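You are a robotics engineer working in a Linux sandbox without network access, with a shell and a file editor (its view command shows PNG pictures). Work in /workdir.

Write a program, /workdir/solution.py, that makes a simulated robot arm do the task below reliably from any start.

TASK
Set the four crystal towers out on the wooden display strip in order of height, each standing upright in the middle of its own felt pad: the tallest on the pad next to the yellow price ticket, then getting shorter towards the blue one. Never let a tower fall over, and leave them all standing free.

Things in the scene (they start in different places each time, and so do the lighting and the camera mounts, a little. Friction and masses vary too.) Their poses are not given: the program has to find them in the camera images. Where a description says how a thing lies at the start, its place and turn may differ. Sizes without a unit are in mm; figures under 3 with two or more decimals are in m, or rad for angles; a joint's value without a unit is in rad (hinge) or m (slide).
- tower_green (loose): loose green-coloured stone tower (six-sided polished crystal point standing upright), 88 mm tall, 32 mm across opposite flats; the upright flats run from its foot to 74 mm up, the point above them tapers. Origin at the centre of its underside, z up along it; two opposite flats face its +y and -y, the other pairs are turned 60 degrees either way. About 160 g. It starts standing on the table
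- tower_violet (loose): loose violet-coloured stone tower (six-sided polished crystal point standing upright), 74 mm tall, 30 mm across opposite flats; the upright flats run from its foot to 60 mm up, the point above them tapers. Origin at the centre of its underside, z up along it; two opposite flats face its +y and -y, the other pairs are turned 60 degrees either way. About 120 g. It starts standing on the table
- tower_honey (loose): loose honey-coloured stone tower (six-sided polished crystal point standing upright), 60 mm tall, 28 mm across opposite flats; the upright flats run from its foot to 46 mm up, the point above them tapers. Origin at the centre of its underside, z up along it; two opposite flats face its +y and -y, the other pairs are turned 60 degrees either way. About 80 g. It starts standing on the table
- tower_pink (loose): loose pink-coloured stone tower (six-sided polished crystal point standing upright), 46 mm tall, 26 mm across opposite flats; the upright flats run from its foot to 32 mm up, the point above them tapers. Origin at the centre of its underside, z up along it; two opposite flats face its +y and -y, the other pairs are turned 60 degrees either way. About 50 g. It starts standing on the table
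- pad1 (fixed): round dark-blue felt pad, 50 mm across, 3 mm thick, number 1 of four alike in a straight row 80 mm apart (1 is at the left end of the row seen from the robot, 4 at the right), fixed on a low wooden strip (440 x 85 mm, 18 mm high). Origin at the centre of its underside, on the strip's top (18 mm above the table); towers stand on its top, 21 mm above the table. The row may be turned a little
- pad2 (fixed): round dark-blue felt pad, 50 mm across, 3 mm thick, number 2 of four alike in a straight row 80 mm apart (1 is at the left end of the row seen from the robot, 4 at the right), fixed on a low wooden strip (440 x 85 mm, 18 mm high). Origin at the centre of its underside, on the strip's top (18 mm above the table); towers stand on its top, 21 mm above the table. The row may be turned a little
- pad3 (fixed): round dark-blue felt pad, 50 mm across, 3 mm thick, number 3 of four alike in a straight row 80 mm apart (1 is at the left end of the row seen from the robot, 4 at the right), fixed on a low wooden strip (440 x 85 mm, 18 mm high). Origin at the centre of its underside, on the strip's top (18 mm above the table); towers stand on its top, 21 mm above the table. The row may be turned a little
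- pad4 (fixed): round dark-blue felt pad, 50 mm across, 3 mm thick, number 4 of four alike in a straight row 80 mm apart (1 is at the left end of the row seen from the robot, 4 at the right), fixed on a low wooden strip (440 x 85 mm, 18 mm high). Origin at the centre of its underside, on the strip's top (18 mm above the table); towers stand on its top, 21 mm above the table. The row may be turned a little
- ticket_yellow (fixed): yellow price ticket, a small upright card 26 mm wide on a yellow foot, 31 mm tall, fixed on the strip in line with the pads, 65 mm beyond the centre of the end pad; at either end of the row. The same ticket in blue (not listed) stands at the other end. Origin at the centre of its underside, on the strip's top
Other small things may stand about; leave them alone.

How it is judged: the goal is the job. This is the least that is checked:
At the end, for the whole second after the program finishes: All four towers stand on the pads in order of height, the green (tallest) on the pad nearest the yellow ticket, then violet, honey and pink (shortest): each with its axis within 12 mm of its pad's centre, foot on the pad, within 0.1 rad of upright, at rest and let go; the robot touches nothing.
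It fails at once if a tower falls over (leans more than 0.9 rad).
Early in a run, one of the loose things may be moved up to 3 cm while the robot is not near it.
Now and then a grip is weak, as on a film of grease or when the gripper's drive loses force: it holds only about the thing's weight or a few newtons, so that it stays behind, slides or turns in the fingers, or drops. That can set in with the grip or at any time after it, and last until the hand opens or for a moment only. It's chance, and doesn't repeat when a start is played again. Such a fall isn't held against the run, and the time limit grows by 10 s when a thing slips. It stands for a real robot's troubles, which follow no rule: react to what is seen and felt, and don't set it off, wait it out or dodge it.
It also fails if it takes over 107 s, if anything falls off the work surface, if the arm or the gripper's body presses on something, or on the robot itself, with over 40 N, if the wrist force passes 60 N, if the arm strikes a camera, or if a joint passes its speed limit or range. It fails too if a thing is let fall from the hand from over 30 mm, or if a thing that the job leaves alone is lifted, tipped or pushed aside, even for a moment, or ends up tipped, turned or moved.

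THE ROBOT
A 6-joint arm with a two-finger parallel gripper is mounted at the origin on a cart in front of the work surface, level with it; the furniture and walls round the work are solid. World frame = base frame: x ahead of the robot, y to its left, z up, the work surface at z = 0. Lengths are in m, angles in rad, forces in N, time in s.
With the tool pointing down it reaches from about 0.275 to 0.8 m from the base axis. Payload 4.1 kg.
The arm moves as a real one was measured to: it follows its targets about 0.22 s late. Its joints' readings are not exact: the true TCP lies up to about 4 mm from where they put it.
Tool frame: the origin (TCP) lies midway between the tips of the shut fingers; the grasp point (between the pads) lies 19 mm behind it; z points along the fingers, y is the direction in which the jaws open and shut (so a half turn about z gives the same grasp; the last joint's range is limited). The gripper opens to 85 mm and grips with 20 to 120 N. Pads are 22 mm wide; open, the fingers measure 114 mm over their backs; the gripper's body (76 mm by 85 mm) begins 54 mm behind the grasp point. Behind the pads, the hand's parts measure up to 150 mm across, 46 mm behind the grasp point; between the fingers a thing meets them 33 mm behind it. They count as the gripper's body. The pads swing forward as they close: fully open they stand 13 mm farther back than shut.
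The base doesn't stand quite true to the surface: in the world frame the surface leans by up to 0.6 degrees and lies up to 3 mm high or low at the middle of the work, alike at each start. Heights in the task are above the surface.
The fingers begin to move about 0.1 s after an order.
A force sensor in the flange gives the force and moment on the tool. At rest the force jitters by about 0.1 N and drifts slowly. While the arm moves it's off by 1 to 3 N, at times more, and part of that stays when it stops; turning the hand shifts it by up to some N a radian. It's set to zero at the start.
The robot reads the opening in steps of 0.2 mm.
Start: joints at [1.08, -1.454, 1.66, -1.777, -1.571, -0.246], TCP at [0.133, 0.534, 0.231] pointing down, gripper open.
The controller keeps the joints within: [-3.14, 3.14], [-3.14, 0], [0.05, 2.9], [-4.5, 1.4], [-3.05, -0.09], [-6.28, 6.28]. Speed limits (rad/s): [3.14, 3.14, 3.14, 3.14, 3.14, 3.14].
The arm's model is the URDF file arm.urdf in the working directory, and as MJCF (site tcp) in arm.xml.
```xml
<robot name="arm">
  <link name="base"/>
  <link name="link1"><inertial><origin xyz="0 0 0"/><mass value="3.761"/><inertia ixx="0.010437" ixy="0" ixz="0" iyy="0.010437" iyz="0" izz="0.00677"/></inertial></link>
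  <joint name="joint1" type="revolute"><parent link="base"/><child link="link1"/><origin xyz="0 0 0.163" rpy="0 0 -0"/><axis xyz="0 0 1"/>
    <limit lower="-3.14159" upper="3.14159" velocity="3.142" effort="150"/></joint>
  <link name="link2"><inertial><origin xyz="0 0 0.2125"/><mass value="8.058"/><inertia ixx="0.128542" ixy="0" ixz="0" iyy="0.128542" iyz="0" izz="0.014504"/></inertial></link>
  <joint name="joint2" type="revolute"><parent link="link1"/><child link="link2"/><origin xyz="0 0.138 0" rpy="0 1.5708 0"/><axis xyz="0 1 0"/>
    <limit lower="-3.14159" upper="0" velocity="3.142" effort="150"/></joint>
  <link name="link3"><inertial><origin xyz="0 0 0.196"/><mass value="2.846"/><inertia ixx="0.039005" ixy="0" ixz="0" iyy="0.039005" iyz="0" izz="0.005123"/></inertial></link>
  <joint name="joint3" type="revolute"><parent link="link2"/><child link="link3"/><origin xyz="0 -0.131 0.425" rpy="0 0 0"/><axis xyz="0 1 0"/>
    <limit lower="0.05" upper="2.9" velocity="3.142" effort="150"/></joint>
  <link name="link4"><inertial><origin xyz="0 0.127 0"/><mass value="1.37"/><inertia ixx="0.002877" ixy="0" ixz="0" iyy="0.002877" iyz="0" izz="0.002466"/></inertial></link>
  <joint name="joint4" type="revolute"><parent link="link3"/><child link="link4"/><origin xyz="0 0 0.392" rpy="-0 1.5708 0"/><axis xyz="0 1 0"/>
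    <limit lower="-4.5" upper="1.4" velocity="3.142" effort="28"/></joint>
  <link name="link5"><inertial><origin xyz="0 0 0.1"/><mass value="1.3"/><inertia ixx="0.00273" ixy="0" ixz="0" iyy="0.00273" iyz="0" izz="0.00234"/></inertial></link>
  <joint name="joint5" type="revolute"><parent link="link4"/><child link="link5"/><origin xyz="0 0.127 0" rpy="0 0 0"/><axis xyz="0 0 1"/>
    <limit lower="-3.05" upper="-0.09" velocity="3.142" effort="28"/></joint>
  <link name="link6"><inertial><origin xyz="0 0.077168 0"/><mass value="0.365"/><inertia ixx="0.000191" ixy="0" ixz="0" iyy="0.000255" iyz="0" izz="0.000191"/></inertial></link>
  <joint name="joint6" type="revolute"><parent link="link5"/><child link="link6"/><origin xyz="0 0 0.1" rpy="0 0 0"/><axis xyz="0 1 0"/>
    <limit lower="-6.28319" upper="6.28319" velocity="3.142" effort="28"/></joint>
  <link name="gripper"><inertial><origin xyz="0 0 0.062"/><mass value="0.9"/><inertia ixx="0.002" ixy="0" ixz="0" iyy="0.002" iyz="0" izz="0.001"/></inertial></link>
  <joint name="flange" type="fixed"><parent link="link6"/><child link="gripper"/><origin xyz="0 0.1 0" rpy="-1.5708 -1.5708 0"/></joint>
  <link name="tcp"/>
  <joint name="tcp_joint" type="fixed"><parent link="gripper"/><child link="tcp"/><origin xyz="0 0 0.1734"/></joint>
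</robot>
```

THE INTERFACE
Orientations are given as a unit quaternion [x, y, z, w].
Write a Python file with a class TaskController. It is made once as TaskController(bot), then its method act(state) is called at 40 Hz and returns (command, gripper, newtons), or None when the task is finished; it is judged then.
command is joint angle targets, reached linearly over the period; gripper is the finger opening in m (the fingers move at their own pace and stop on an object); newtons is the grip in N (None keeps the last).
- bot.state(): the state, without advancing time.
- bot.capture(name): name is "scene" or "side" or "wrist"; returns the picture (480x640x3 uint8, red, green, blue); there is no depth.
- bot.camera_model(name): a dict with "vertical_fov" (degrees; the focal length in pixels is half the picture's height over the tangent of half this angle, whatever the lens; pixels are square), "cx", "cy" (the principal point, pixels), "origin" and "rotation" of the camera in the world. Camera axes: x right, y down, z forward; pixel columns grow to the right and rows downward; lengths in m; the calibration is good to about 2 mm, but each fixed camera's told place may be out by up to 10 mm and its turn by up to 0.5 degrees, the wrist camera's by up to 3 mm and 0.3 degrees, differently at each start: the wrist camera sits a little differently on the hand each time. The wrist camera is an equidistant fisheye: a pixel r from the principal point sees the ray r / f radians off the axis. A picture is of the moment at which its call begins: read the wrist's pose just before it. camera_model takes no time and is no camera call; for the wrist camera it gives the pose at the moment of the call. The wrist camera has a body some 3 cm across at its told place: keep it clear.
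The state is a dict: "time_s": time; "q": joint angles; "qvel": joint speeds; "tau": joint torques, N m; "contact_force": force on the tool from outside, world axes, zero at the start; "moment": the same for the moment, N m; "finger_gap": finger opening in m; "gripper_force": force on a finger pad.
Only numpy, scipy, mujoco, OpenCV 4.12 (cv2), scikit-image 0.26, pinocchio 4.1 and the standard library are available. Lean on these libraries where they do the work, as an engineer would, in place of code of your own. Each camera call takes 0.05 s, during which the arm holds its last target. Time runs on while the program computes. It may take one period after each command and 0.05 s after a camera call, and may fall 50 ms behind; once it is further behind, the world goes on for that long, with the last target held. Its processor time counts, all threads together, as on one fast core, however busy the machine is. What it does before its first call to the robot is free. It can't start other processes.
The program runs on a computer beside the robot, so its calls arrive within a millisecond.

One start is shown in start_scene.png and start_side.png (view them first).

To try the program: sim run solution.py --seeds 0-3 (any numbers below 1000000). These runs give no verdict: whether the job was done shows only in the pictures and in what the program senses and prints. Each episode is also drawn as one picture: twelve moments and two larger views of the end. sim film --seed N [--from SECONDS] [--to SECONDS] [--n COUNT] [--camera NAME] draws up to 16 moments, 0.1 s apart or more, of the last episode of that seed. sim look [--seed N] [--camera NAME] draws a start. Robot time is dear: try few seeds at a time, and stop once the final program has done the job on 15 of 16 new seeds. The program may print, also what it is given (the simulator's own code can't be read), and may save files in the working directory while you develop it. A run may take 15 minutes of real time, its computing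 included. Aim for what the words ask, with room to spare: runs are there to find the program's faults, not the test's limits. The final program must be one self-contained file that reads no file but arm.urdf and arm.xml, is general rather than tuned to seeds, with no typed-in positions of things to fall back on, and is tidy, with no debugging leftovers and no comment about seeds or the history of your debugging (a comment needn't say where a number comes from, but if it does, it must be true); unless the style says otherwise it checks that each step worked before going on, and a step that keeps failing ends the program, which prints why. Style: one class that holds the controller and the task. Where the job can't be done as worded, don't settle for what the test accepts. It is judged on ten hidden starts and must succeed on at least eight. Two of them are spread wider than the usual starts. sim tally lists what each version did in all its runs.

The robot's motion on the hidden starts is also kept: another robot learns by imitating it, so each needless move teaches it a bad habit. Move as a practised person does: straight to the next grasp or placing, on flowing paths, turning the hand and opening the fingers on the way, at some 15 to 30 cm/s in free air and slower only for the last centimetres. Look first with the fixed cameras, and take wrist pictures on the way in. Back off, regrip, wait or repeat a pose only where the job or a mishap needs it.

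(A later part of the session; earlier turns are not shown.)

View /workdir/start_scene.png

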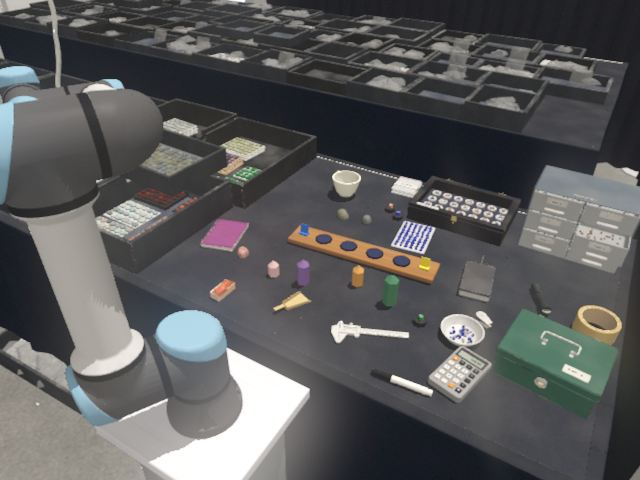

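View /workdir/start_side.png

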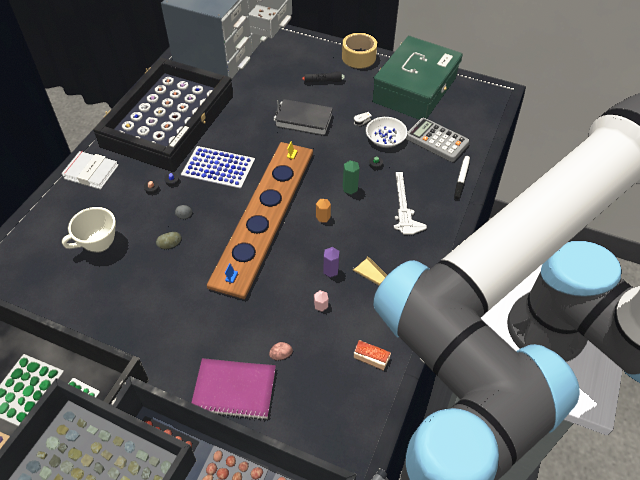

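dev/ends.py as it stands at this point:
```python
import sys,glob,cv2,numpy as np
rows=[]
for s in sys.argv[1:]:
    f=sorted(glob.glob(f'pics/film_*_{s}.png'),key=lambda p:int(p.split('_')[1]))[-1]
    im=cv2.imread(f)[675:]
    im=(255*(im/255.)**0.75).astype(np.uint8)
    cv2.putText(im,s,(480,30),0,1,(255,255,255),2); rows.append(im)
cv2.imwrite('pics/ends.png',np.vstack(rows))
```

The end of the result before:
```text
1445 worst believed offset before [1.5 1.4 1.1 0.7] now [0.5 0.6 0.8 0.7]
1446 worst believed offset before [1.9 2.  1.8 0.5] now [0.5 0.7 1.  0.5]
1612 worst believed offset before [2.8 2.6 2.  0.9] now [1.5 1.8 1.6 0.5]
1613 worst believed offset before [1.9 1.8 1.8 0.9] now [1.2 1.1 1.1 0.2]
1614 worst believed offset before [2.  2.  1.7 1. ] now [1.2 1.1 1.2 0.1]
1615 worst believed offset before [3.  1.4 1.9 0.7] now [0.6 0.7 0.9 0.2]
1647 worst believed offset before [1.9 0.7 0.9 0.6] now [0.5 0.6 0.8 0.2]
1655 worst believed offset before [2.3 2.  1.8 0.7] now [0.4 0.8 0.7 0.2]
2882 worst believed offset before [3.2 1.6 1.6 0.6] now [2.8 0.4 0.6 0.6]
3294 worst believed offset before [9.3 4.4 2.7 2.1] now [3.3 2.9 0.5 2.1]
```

```bash
cd /workdir && awk 'length>120' solution.py; sim run solution.py --seeds 116-119 && python3 dev/ends.py 116 117 118 119
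```

View /workdir/pics/ends.png

```text
seed 116: ran (19.08 s, 0.21 s of it while the program computed)
  peaks (forces smoothed over 0.04 s; joint_speed as a share of its limit): {'wrist_N': 11.39, 'joint_speed': 0.46}
  printed:
    All four towers stand on their pads.
seed 117: ran (22.06 s, 0.21 s of it while the program computed)
  peaks (forces smoothed over 0.04 s; joint_speed as a share of its limit): {'wrist_N': 11.23, 'joint_speed': 0.24}
  printed:
    All four towers stand on their pads.
seed 118: ran (19.65 s, 0.2 s of it while the program computed)
  peaks (forces smoothed over 0.04 s; joint_speed as a share of its limit): {'wrist_N': 11.88, 'joint_speed': 0.27}
  printed:
    All four towers stand on their pads.
seed 119: ran (21.08 s, 0.21 s of it while the program computed)
  peaks (forces smoothed over 0.04 s; joint_speed as a share of its limit): {'wrist_N': 11.07, 'joint_speed': 0.27}
  printed:
    All four towers stand on their pads.
seed 116 drawn, picture: /workdir/pics/film_67_116.png
seed 117 drawn, picture: /workdir/pics/film_67_117.png
seed 118 drawn, picture: /workdir/pics/film_67_118.png
seed 119 drawn, picture: /workdir/pics/film_67_119.png
4 run
```

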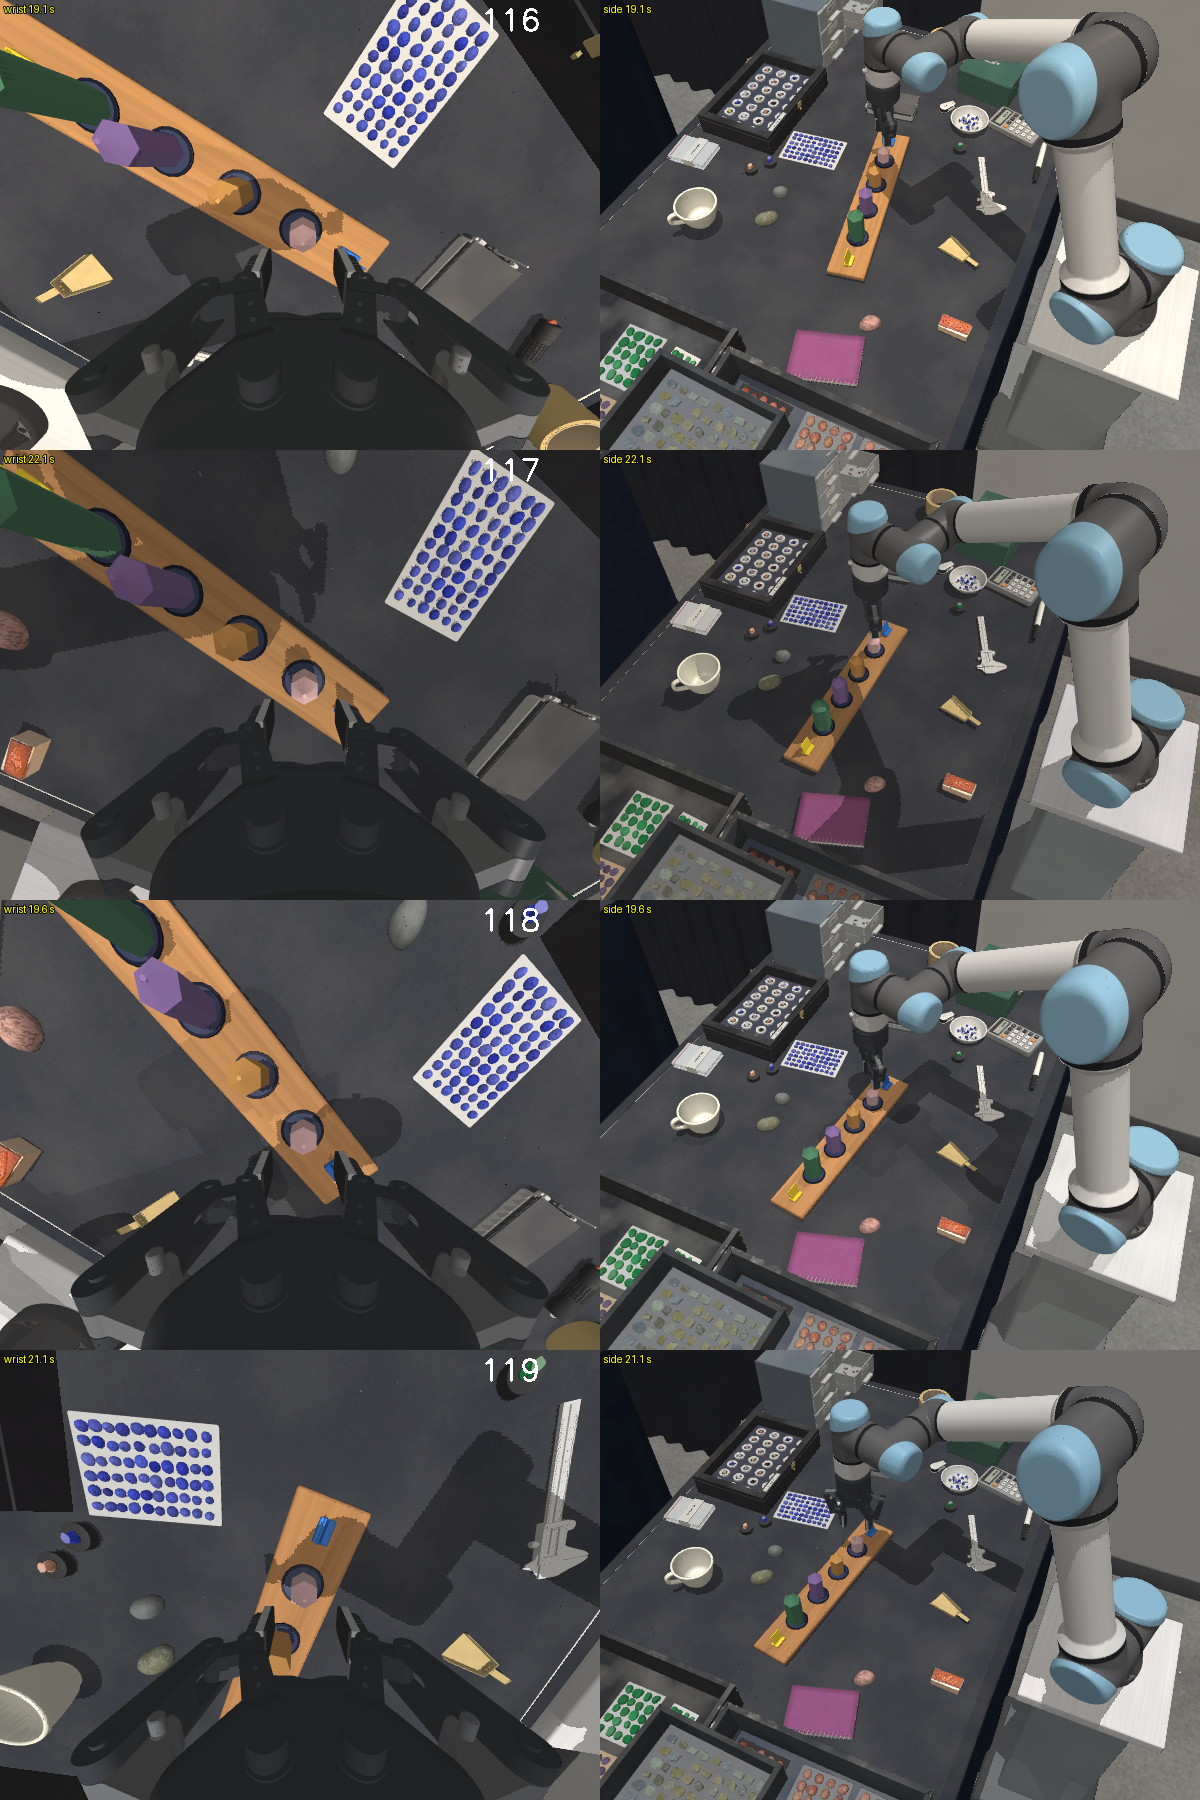

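```bash
cd /workdir && sim run solution.py --seeds 120-123 && python3 dev/ends.py 120 121 122 123
```

View /workdir/pics/ends.png

```text
seed 120: ran (20.22 s, 0.2 s of it while the program computed)
  peaks (forces smoothed over 0.04 s; joint_speed as a share of its limit): {'wrist_N': 12.04, 'joint_speed': 0.45}
  printed:
    All four towers stand on their pads.
seed 121: ran (21.6 s, 0.2 s of it while the program computed)
  peaks (forces smoothed over 0.04 s; joint_speed as a share of its limit): {'wrist_N': 11.35, 'joint_speed': 0.47}
  printed:
    All four towers stand on their pads.
seed 122: ran (18.8 s, 0.2 s of it while the program computed)
  peaks (forces smoothed over 0.04 s; joint_speed as a share of its limit): {'wrist_N': 10.89, 'joint_speed': 0.4}
  printed:
    All four towers stand on their pads.
seed 123: ran (21.22 s, 0.2 s of it while the program computed)
  peaks (forces smoothed over 0.04 s; joint_speed as a share of its limit): {'wrist_N': 10.76, 'joint_speed': 0.28}
  printed:
    All four towers stand on their pads.
seed 120 drawn, picture: /workdir/pics/film_71_120.png
seed 121 drawn, picture: /workdir/pics/film_71_121.png
seed 122 drawn, picture: /workdir/pics/film_71_122.png
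seed 123 drawn, picture: /workdir/pics/film_71_123.png
4 run
```

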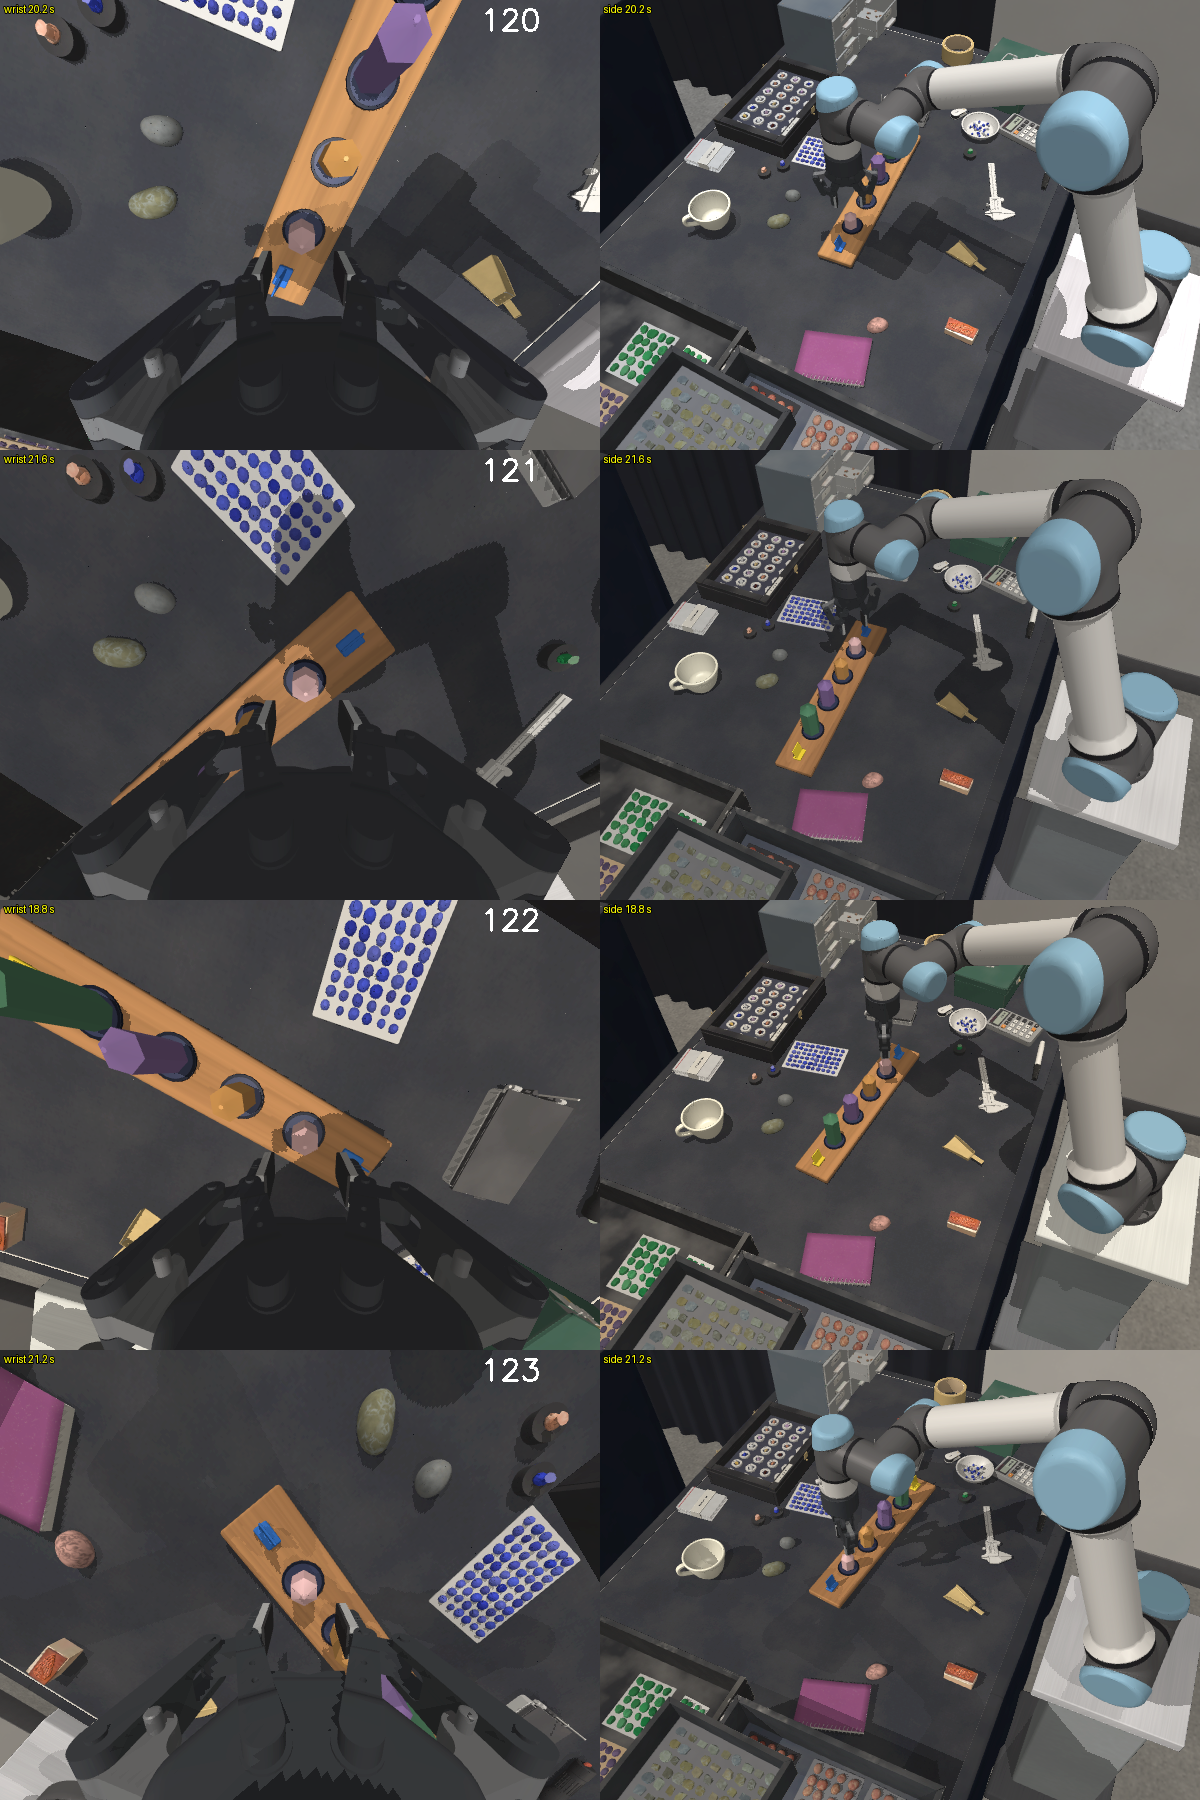

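```bash
cd /workdir && sim film --seed 120 --from 20 --to 20.2 --n 1 --camera scene; sim run solution.py --seeds 124-127 && python3 dev/ends.py 124 125 126 127; cp $(ls -t pics/part_*_120.png | head -1) pics/p120.png
```

View /workdir/pics/ends.png

View /workdir/pics/p120.png

```text
picture: /workdir/pics/part_6_120.png
seed 124: ran (21.5 s, 0.2 s of it while the program computed)
  peaks (forces smoothed over 0.04 s; joint_speed as a share of its limit): {'wrist_N': 11.49, 'joint_speed': 0.43}
  printed:
    All four towers stand on their pads.
seed 125: ran (20.12 s, 0.2 s of it while the program computed)
  peaks (forces smoothed over 0.04 s; joint_speed as a share of its limit): {'wrist_N': 10.69, 'joint_speed': 0.29}
  printed:
    All four towers stand on their pads.
seed 126: ran (21.42 s, 0.2 s of it while the program computed)
  peaks (forces smoothed over 0.04 s; joint_speed as a share of its limit): {'wrist_N': 10.15, 'joint_speed': 0.26}
  printed:
    All four towers stand on their pads.
seed 127: ran (22.02 s, 0.2 s of it while the program computed)
  peaks (forces smoothed over 0.04 s; joint_speed as a share of its limit): {'wrist_N': 11.97, 'joint_speed': 0.5}
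  printed:
    All four towers stand on their pads.
seed 124 drawn, picture: /workdir/pics/film_75_124.png
seed 125 drawn, picture: /workdir/pics/film_75_125.png
seed 126 drawn, picture: /workdir/pics/film_75_126.png
seed 127 drawn, picture: /workdir/pics/film_75_127.png
4 run
```

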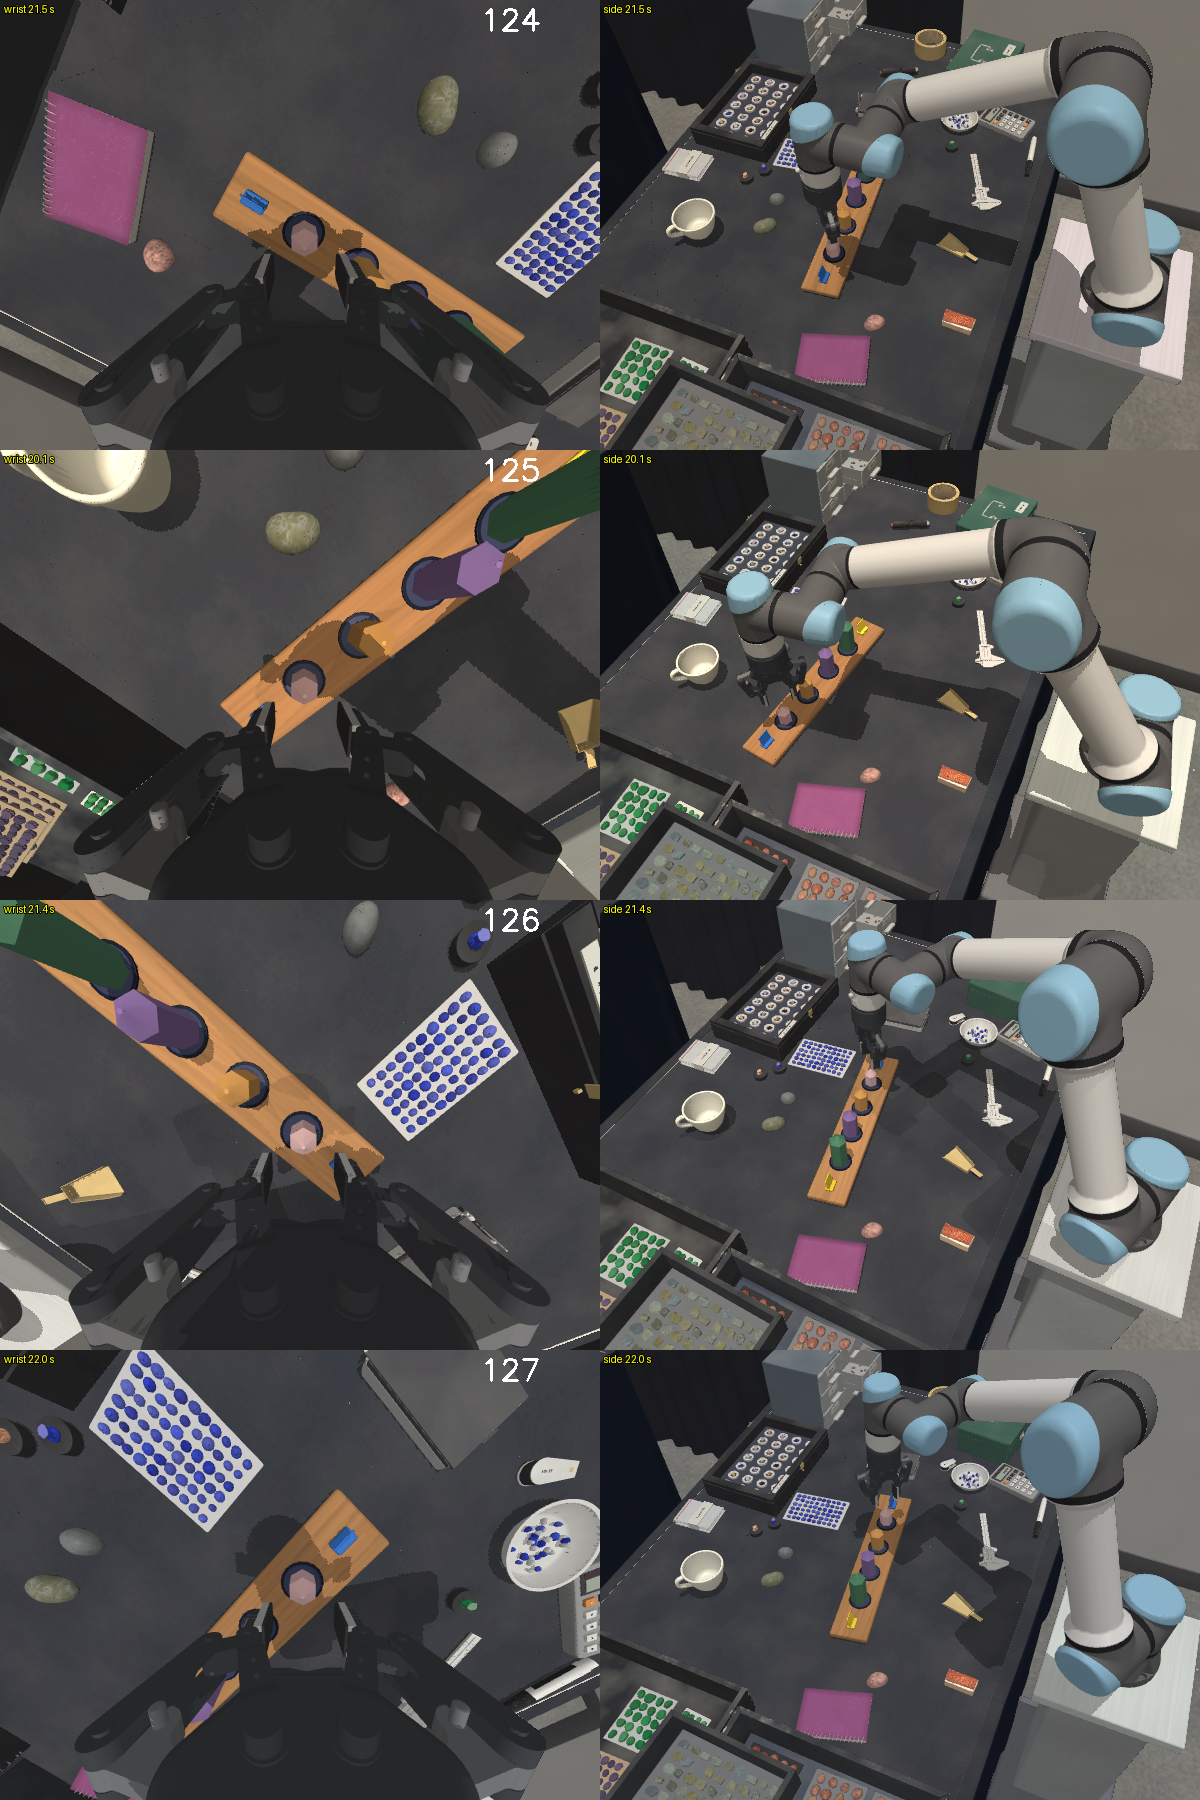

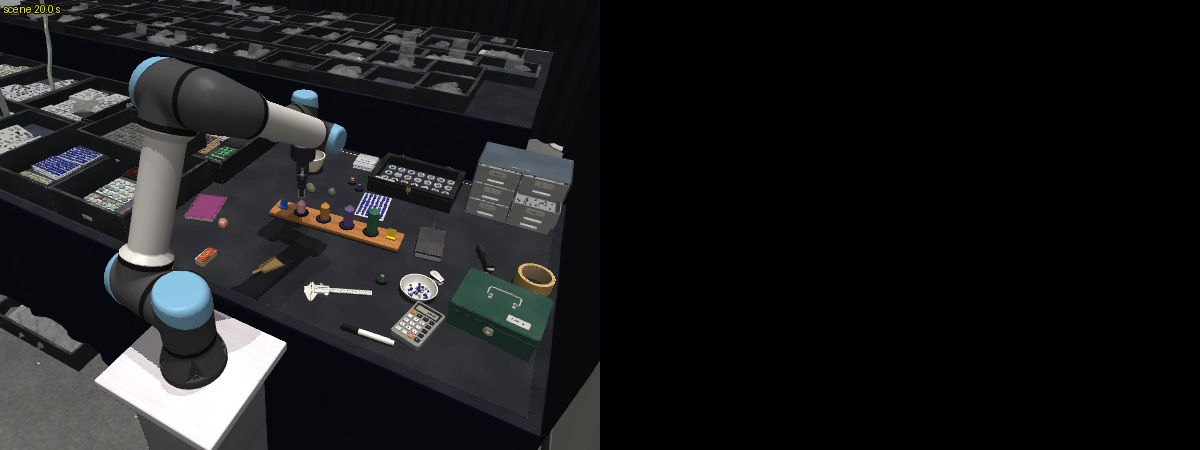

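```bash
cd /workdir && sim film --seed 124 --from 21.3 --to 21.5 --n 1 --camera scene; sim run solution.py --seeds 128-131 && python3 dev/ends.py 128 129 130 131; cp $(ls -t pics/part_*_124.png | head -1) pics/p124.png; sim tally
```

View /workdir/pics/ends.png

View /workdir/pics/p124.png

```text
picture: /workdir/pics/part_7_124.png
seed 128: ran (21.4 s, 0.2 s of it while the program computed)
  peaks (forces smoothed over 0.04 s; joint_speed as a share of its limit): {'wrist_N': 11.19, 'joint_speed': 0.28}
  printed:
    All four towers stand on their pads.
seed 129: ran (22.42 s, 0.2 s of it while the program computed)
  peaks (forces smoothed over 0.04 s; joint_speed as a share of its limit): {'wrist_N': 13.41, 'joint_speed': 0.27}
  printed:
    All four towers stand on their pads.
seed 130: ran (23.22 s, 0.19 s of it while the program computed)
  peaks (forces smoothed over 0.04 s; joint_speed as a share of its limit): {'wrist_N': 11.46, 'joint_speed': 0.3}
  printed:
    The grip on the honey tower is failing; putting it back.
    Attempt 2 at the honey tower.
    All four towers stand on their pads.
seed 131: ran (22.91 s, 0.21 s of it while the program computed)
  peaks (forces smoothed over 0.04 s; joint_speed as a share of its limit): {'wrist_N': 11.02, 'joint_speed': 0.26}
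  printed:
    All four towers stand on their pads.
seed 128 drawn, picture: /workdir/pics/film_79_128.png
seed 129 drawn, picture: /workdir/pics/film_79_129.png
seed 130 drawn, picture: /workdir/pics/film_79_130.png
seed 131 drawn, picture: /workdir/pics/film_79_131.png
4 run
versions 1-1: 1 runs
version 2, dev/probe0.py: 15 runs, on seeds 1-15; peak wrist force 0 N, highest fall 0 mm, largest shift of a thing to be left alone 0 mm
version 3, dev/probe1.py: 2 runs, on seeds 0-1; peak wrist force 1 N, highest fall 0 mm, largest shift of a thing to be left alone 0 mm
version 4, dev/logged.py: 2 runs, on seeds 0-1; peak wrist force 11 N, highest fall 0 mm, largest shift of a thing to be left alone 0 mm
version 5, dev/logged.py: 6 runs, on seeds 2-7; peak wrist force 14 N, highest fall 0 mm, largest shift of a thing to be left alone 0 mm
version 6, dev/drop.py: 1 runs, on seeds 2; peak wrist force 86 N, highest fall 21 mm, largest shift of a thing to be left alone 0 mm
version 7, dev/drop.py: 4 runs, on seeds 8-11; peak wrist force 12 N, highest fall 54 mm, largest shift of a thing to be left alone 0 mm
version 8, dev/drop.py: 12 runs, on seeds 11-16,19-24; peak wrist force 45 N, highest fall 91 mm, largest shift of a thing to be left alone 0 mm
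version 9, dev/weak.py: 2 runs, on seeds 17-18; peak wrist force 20 N, highest fall 0 mm, largest shift of a thing to be left alone 0 mm
version 10, solution.py: 8 runs, on seeds 100-107; peak wrist force 15 N, highest fall 0 mm, largest shift of a thing to be left alone 0 mm
version 11, dev/logged.py: 2 runs, on seeds 104,112; peak wrist force 14 N, highest fall 0 mm, largest shift of a thing to be left alone 0 mm
version 12, solution.py: 8 runs, on seeds 108-115; peak wrist force 13 N, highest fall 0 mm, largest shift of a thing to be left alone 0 mm
version 13, solution.py as it stands: 16 runs, on seeds 116-131; peak wrist force 13 N, highest fall 0 mm, largest shift of a thing to be left alone 0 mm
```

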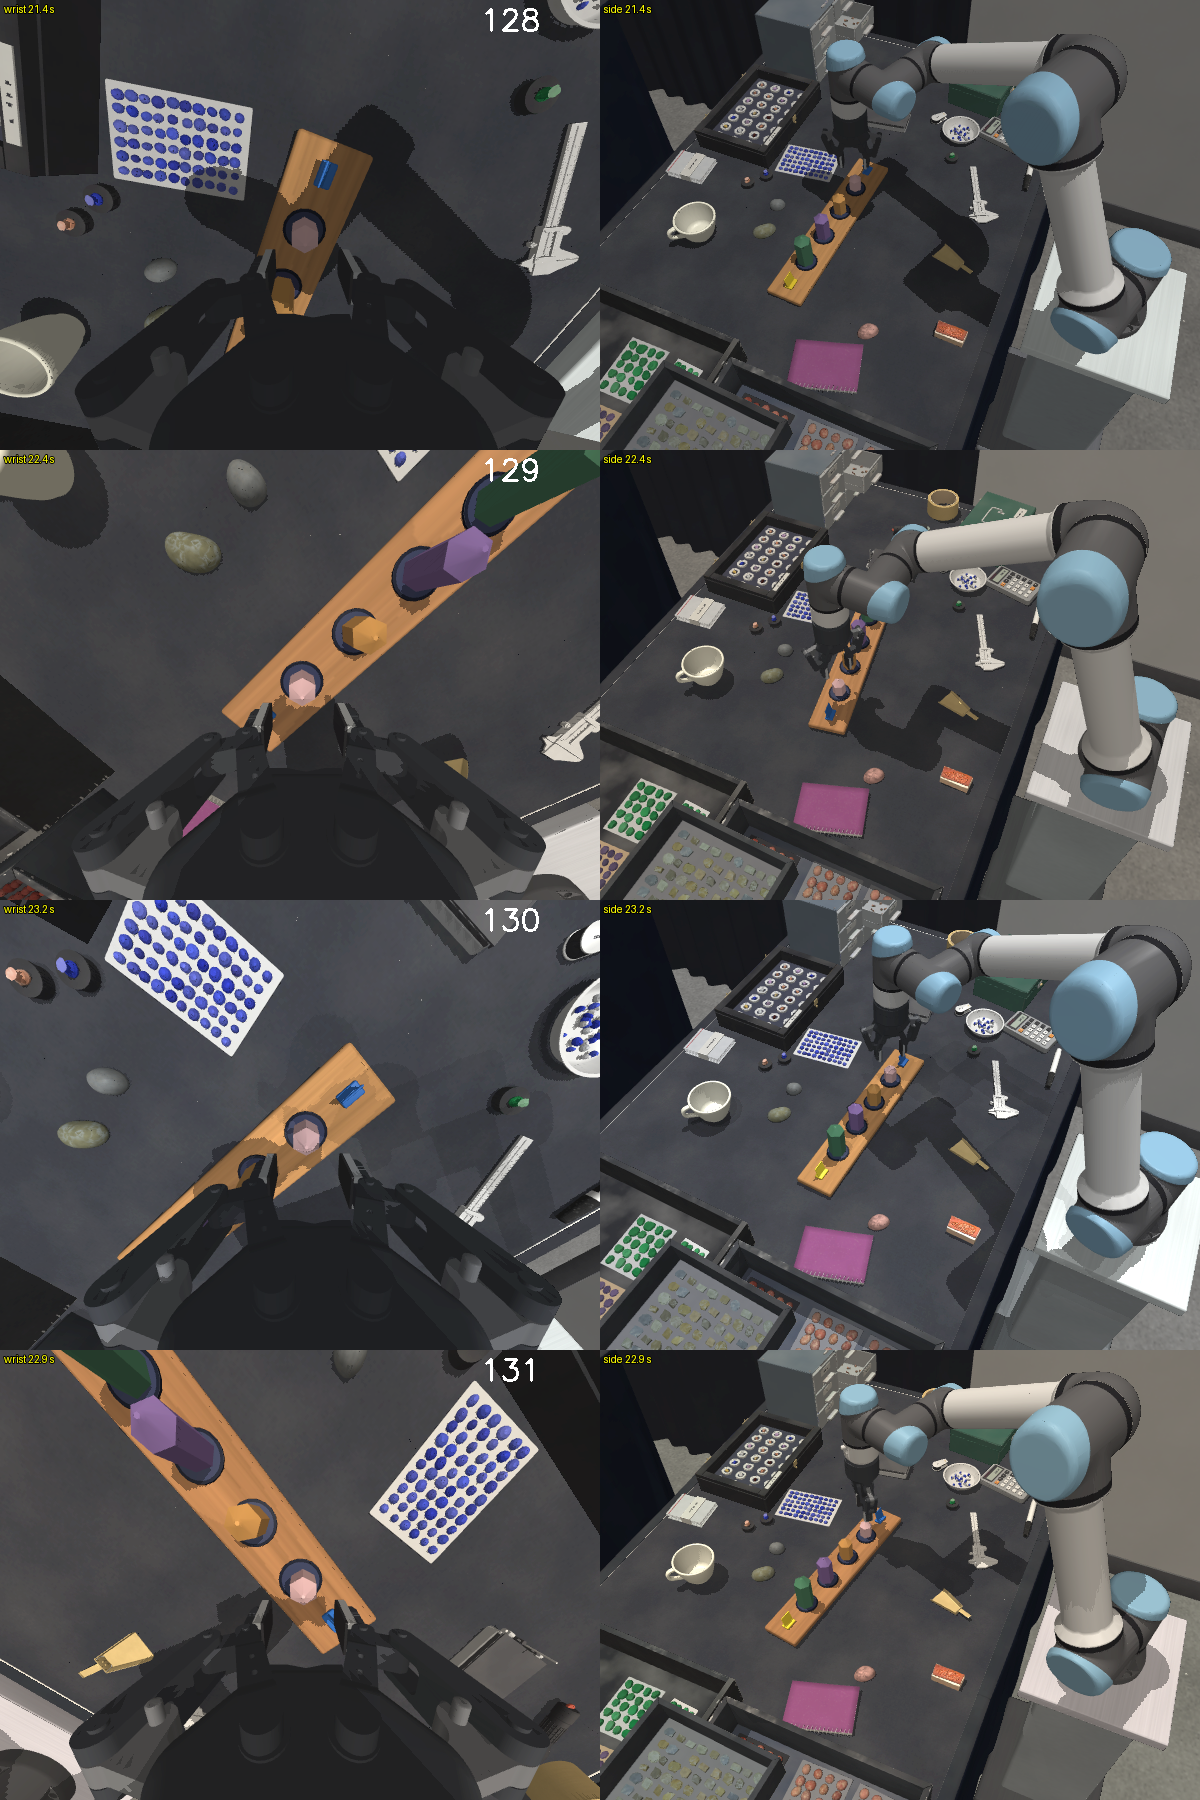

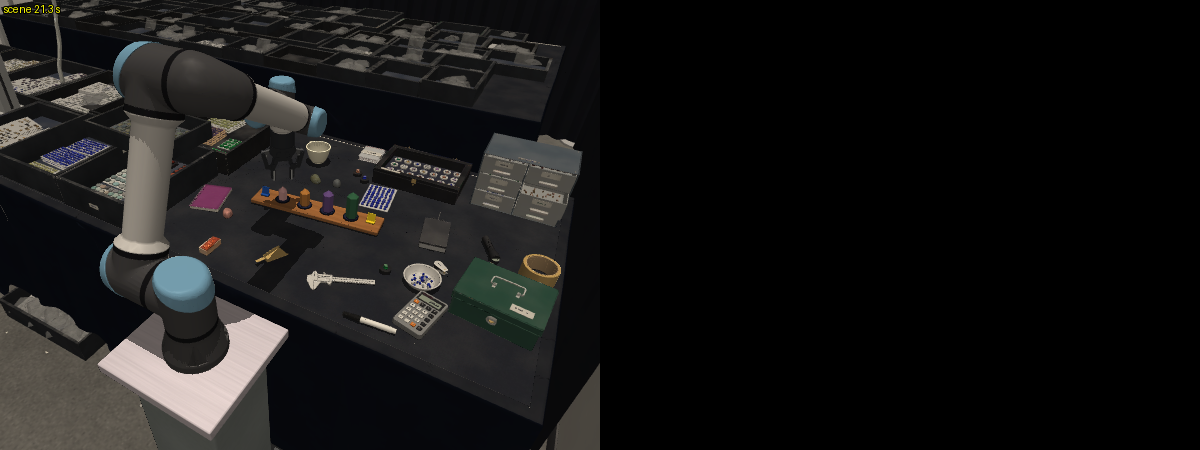

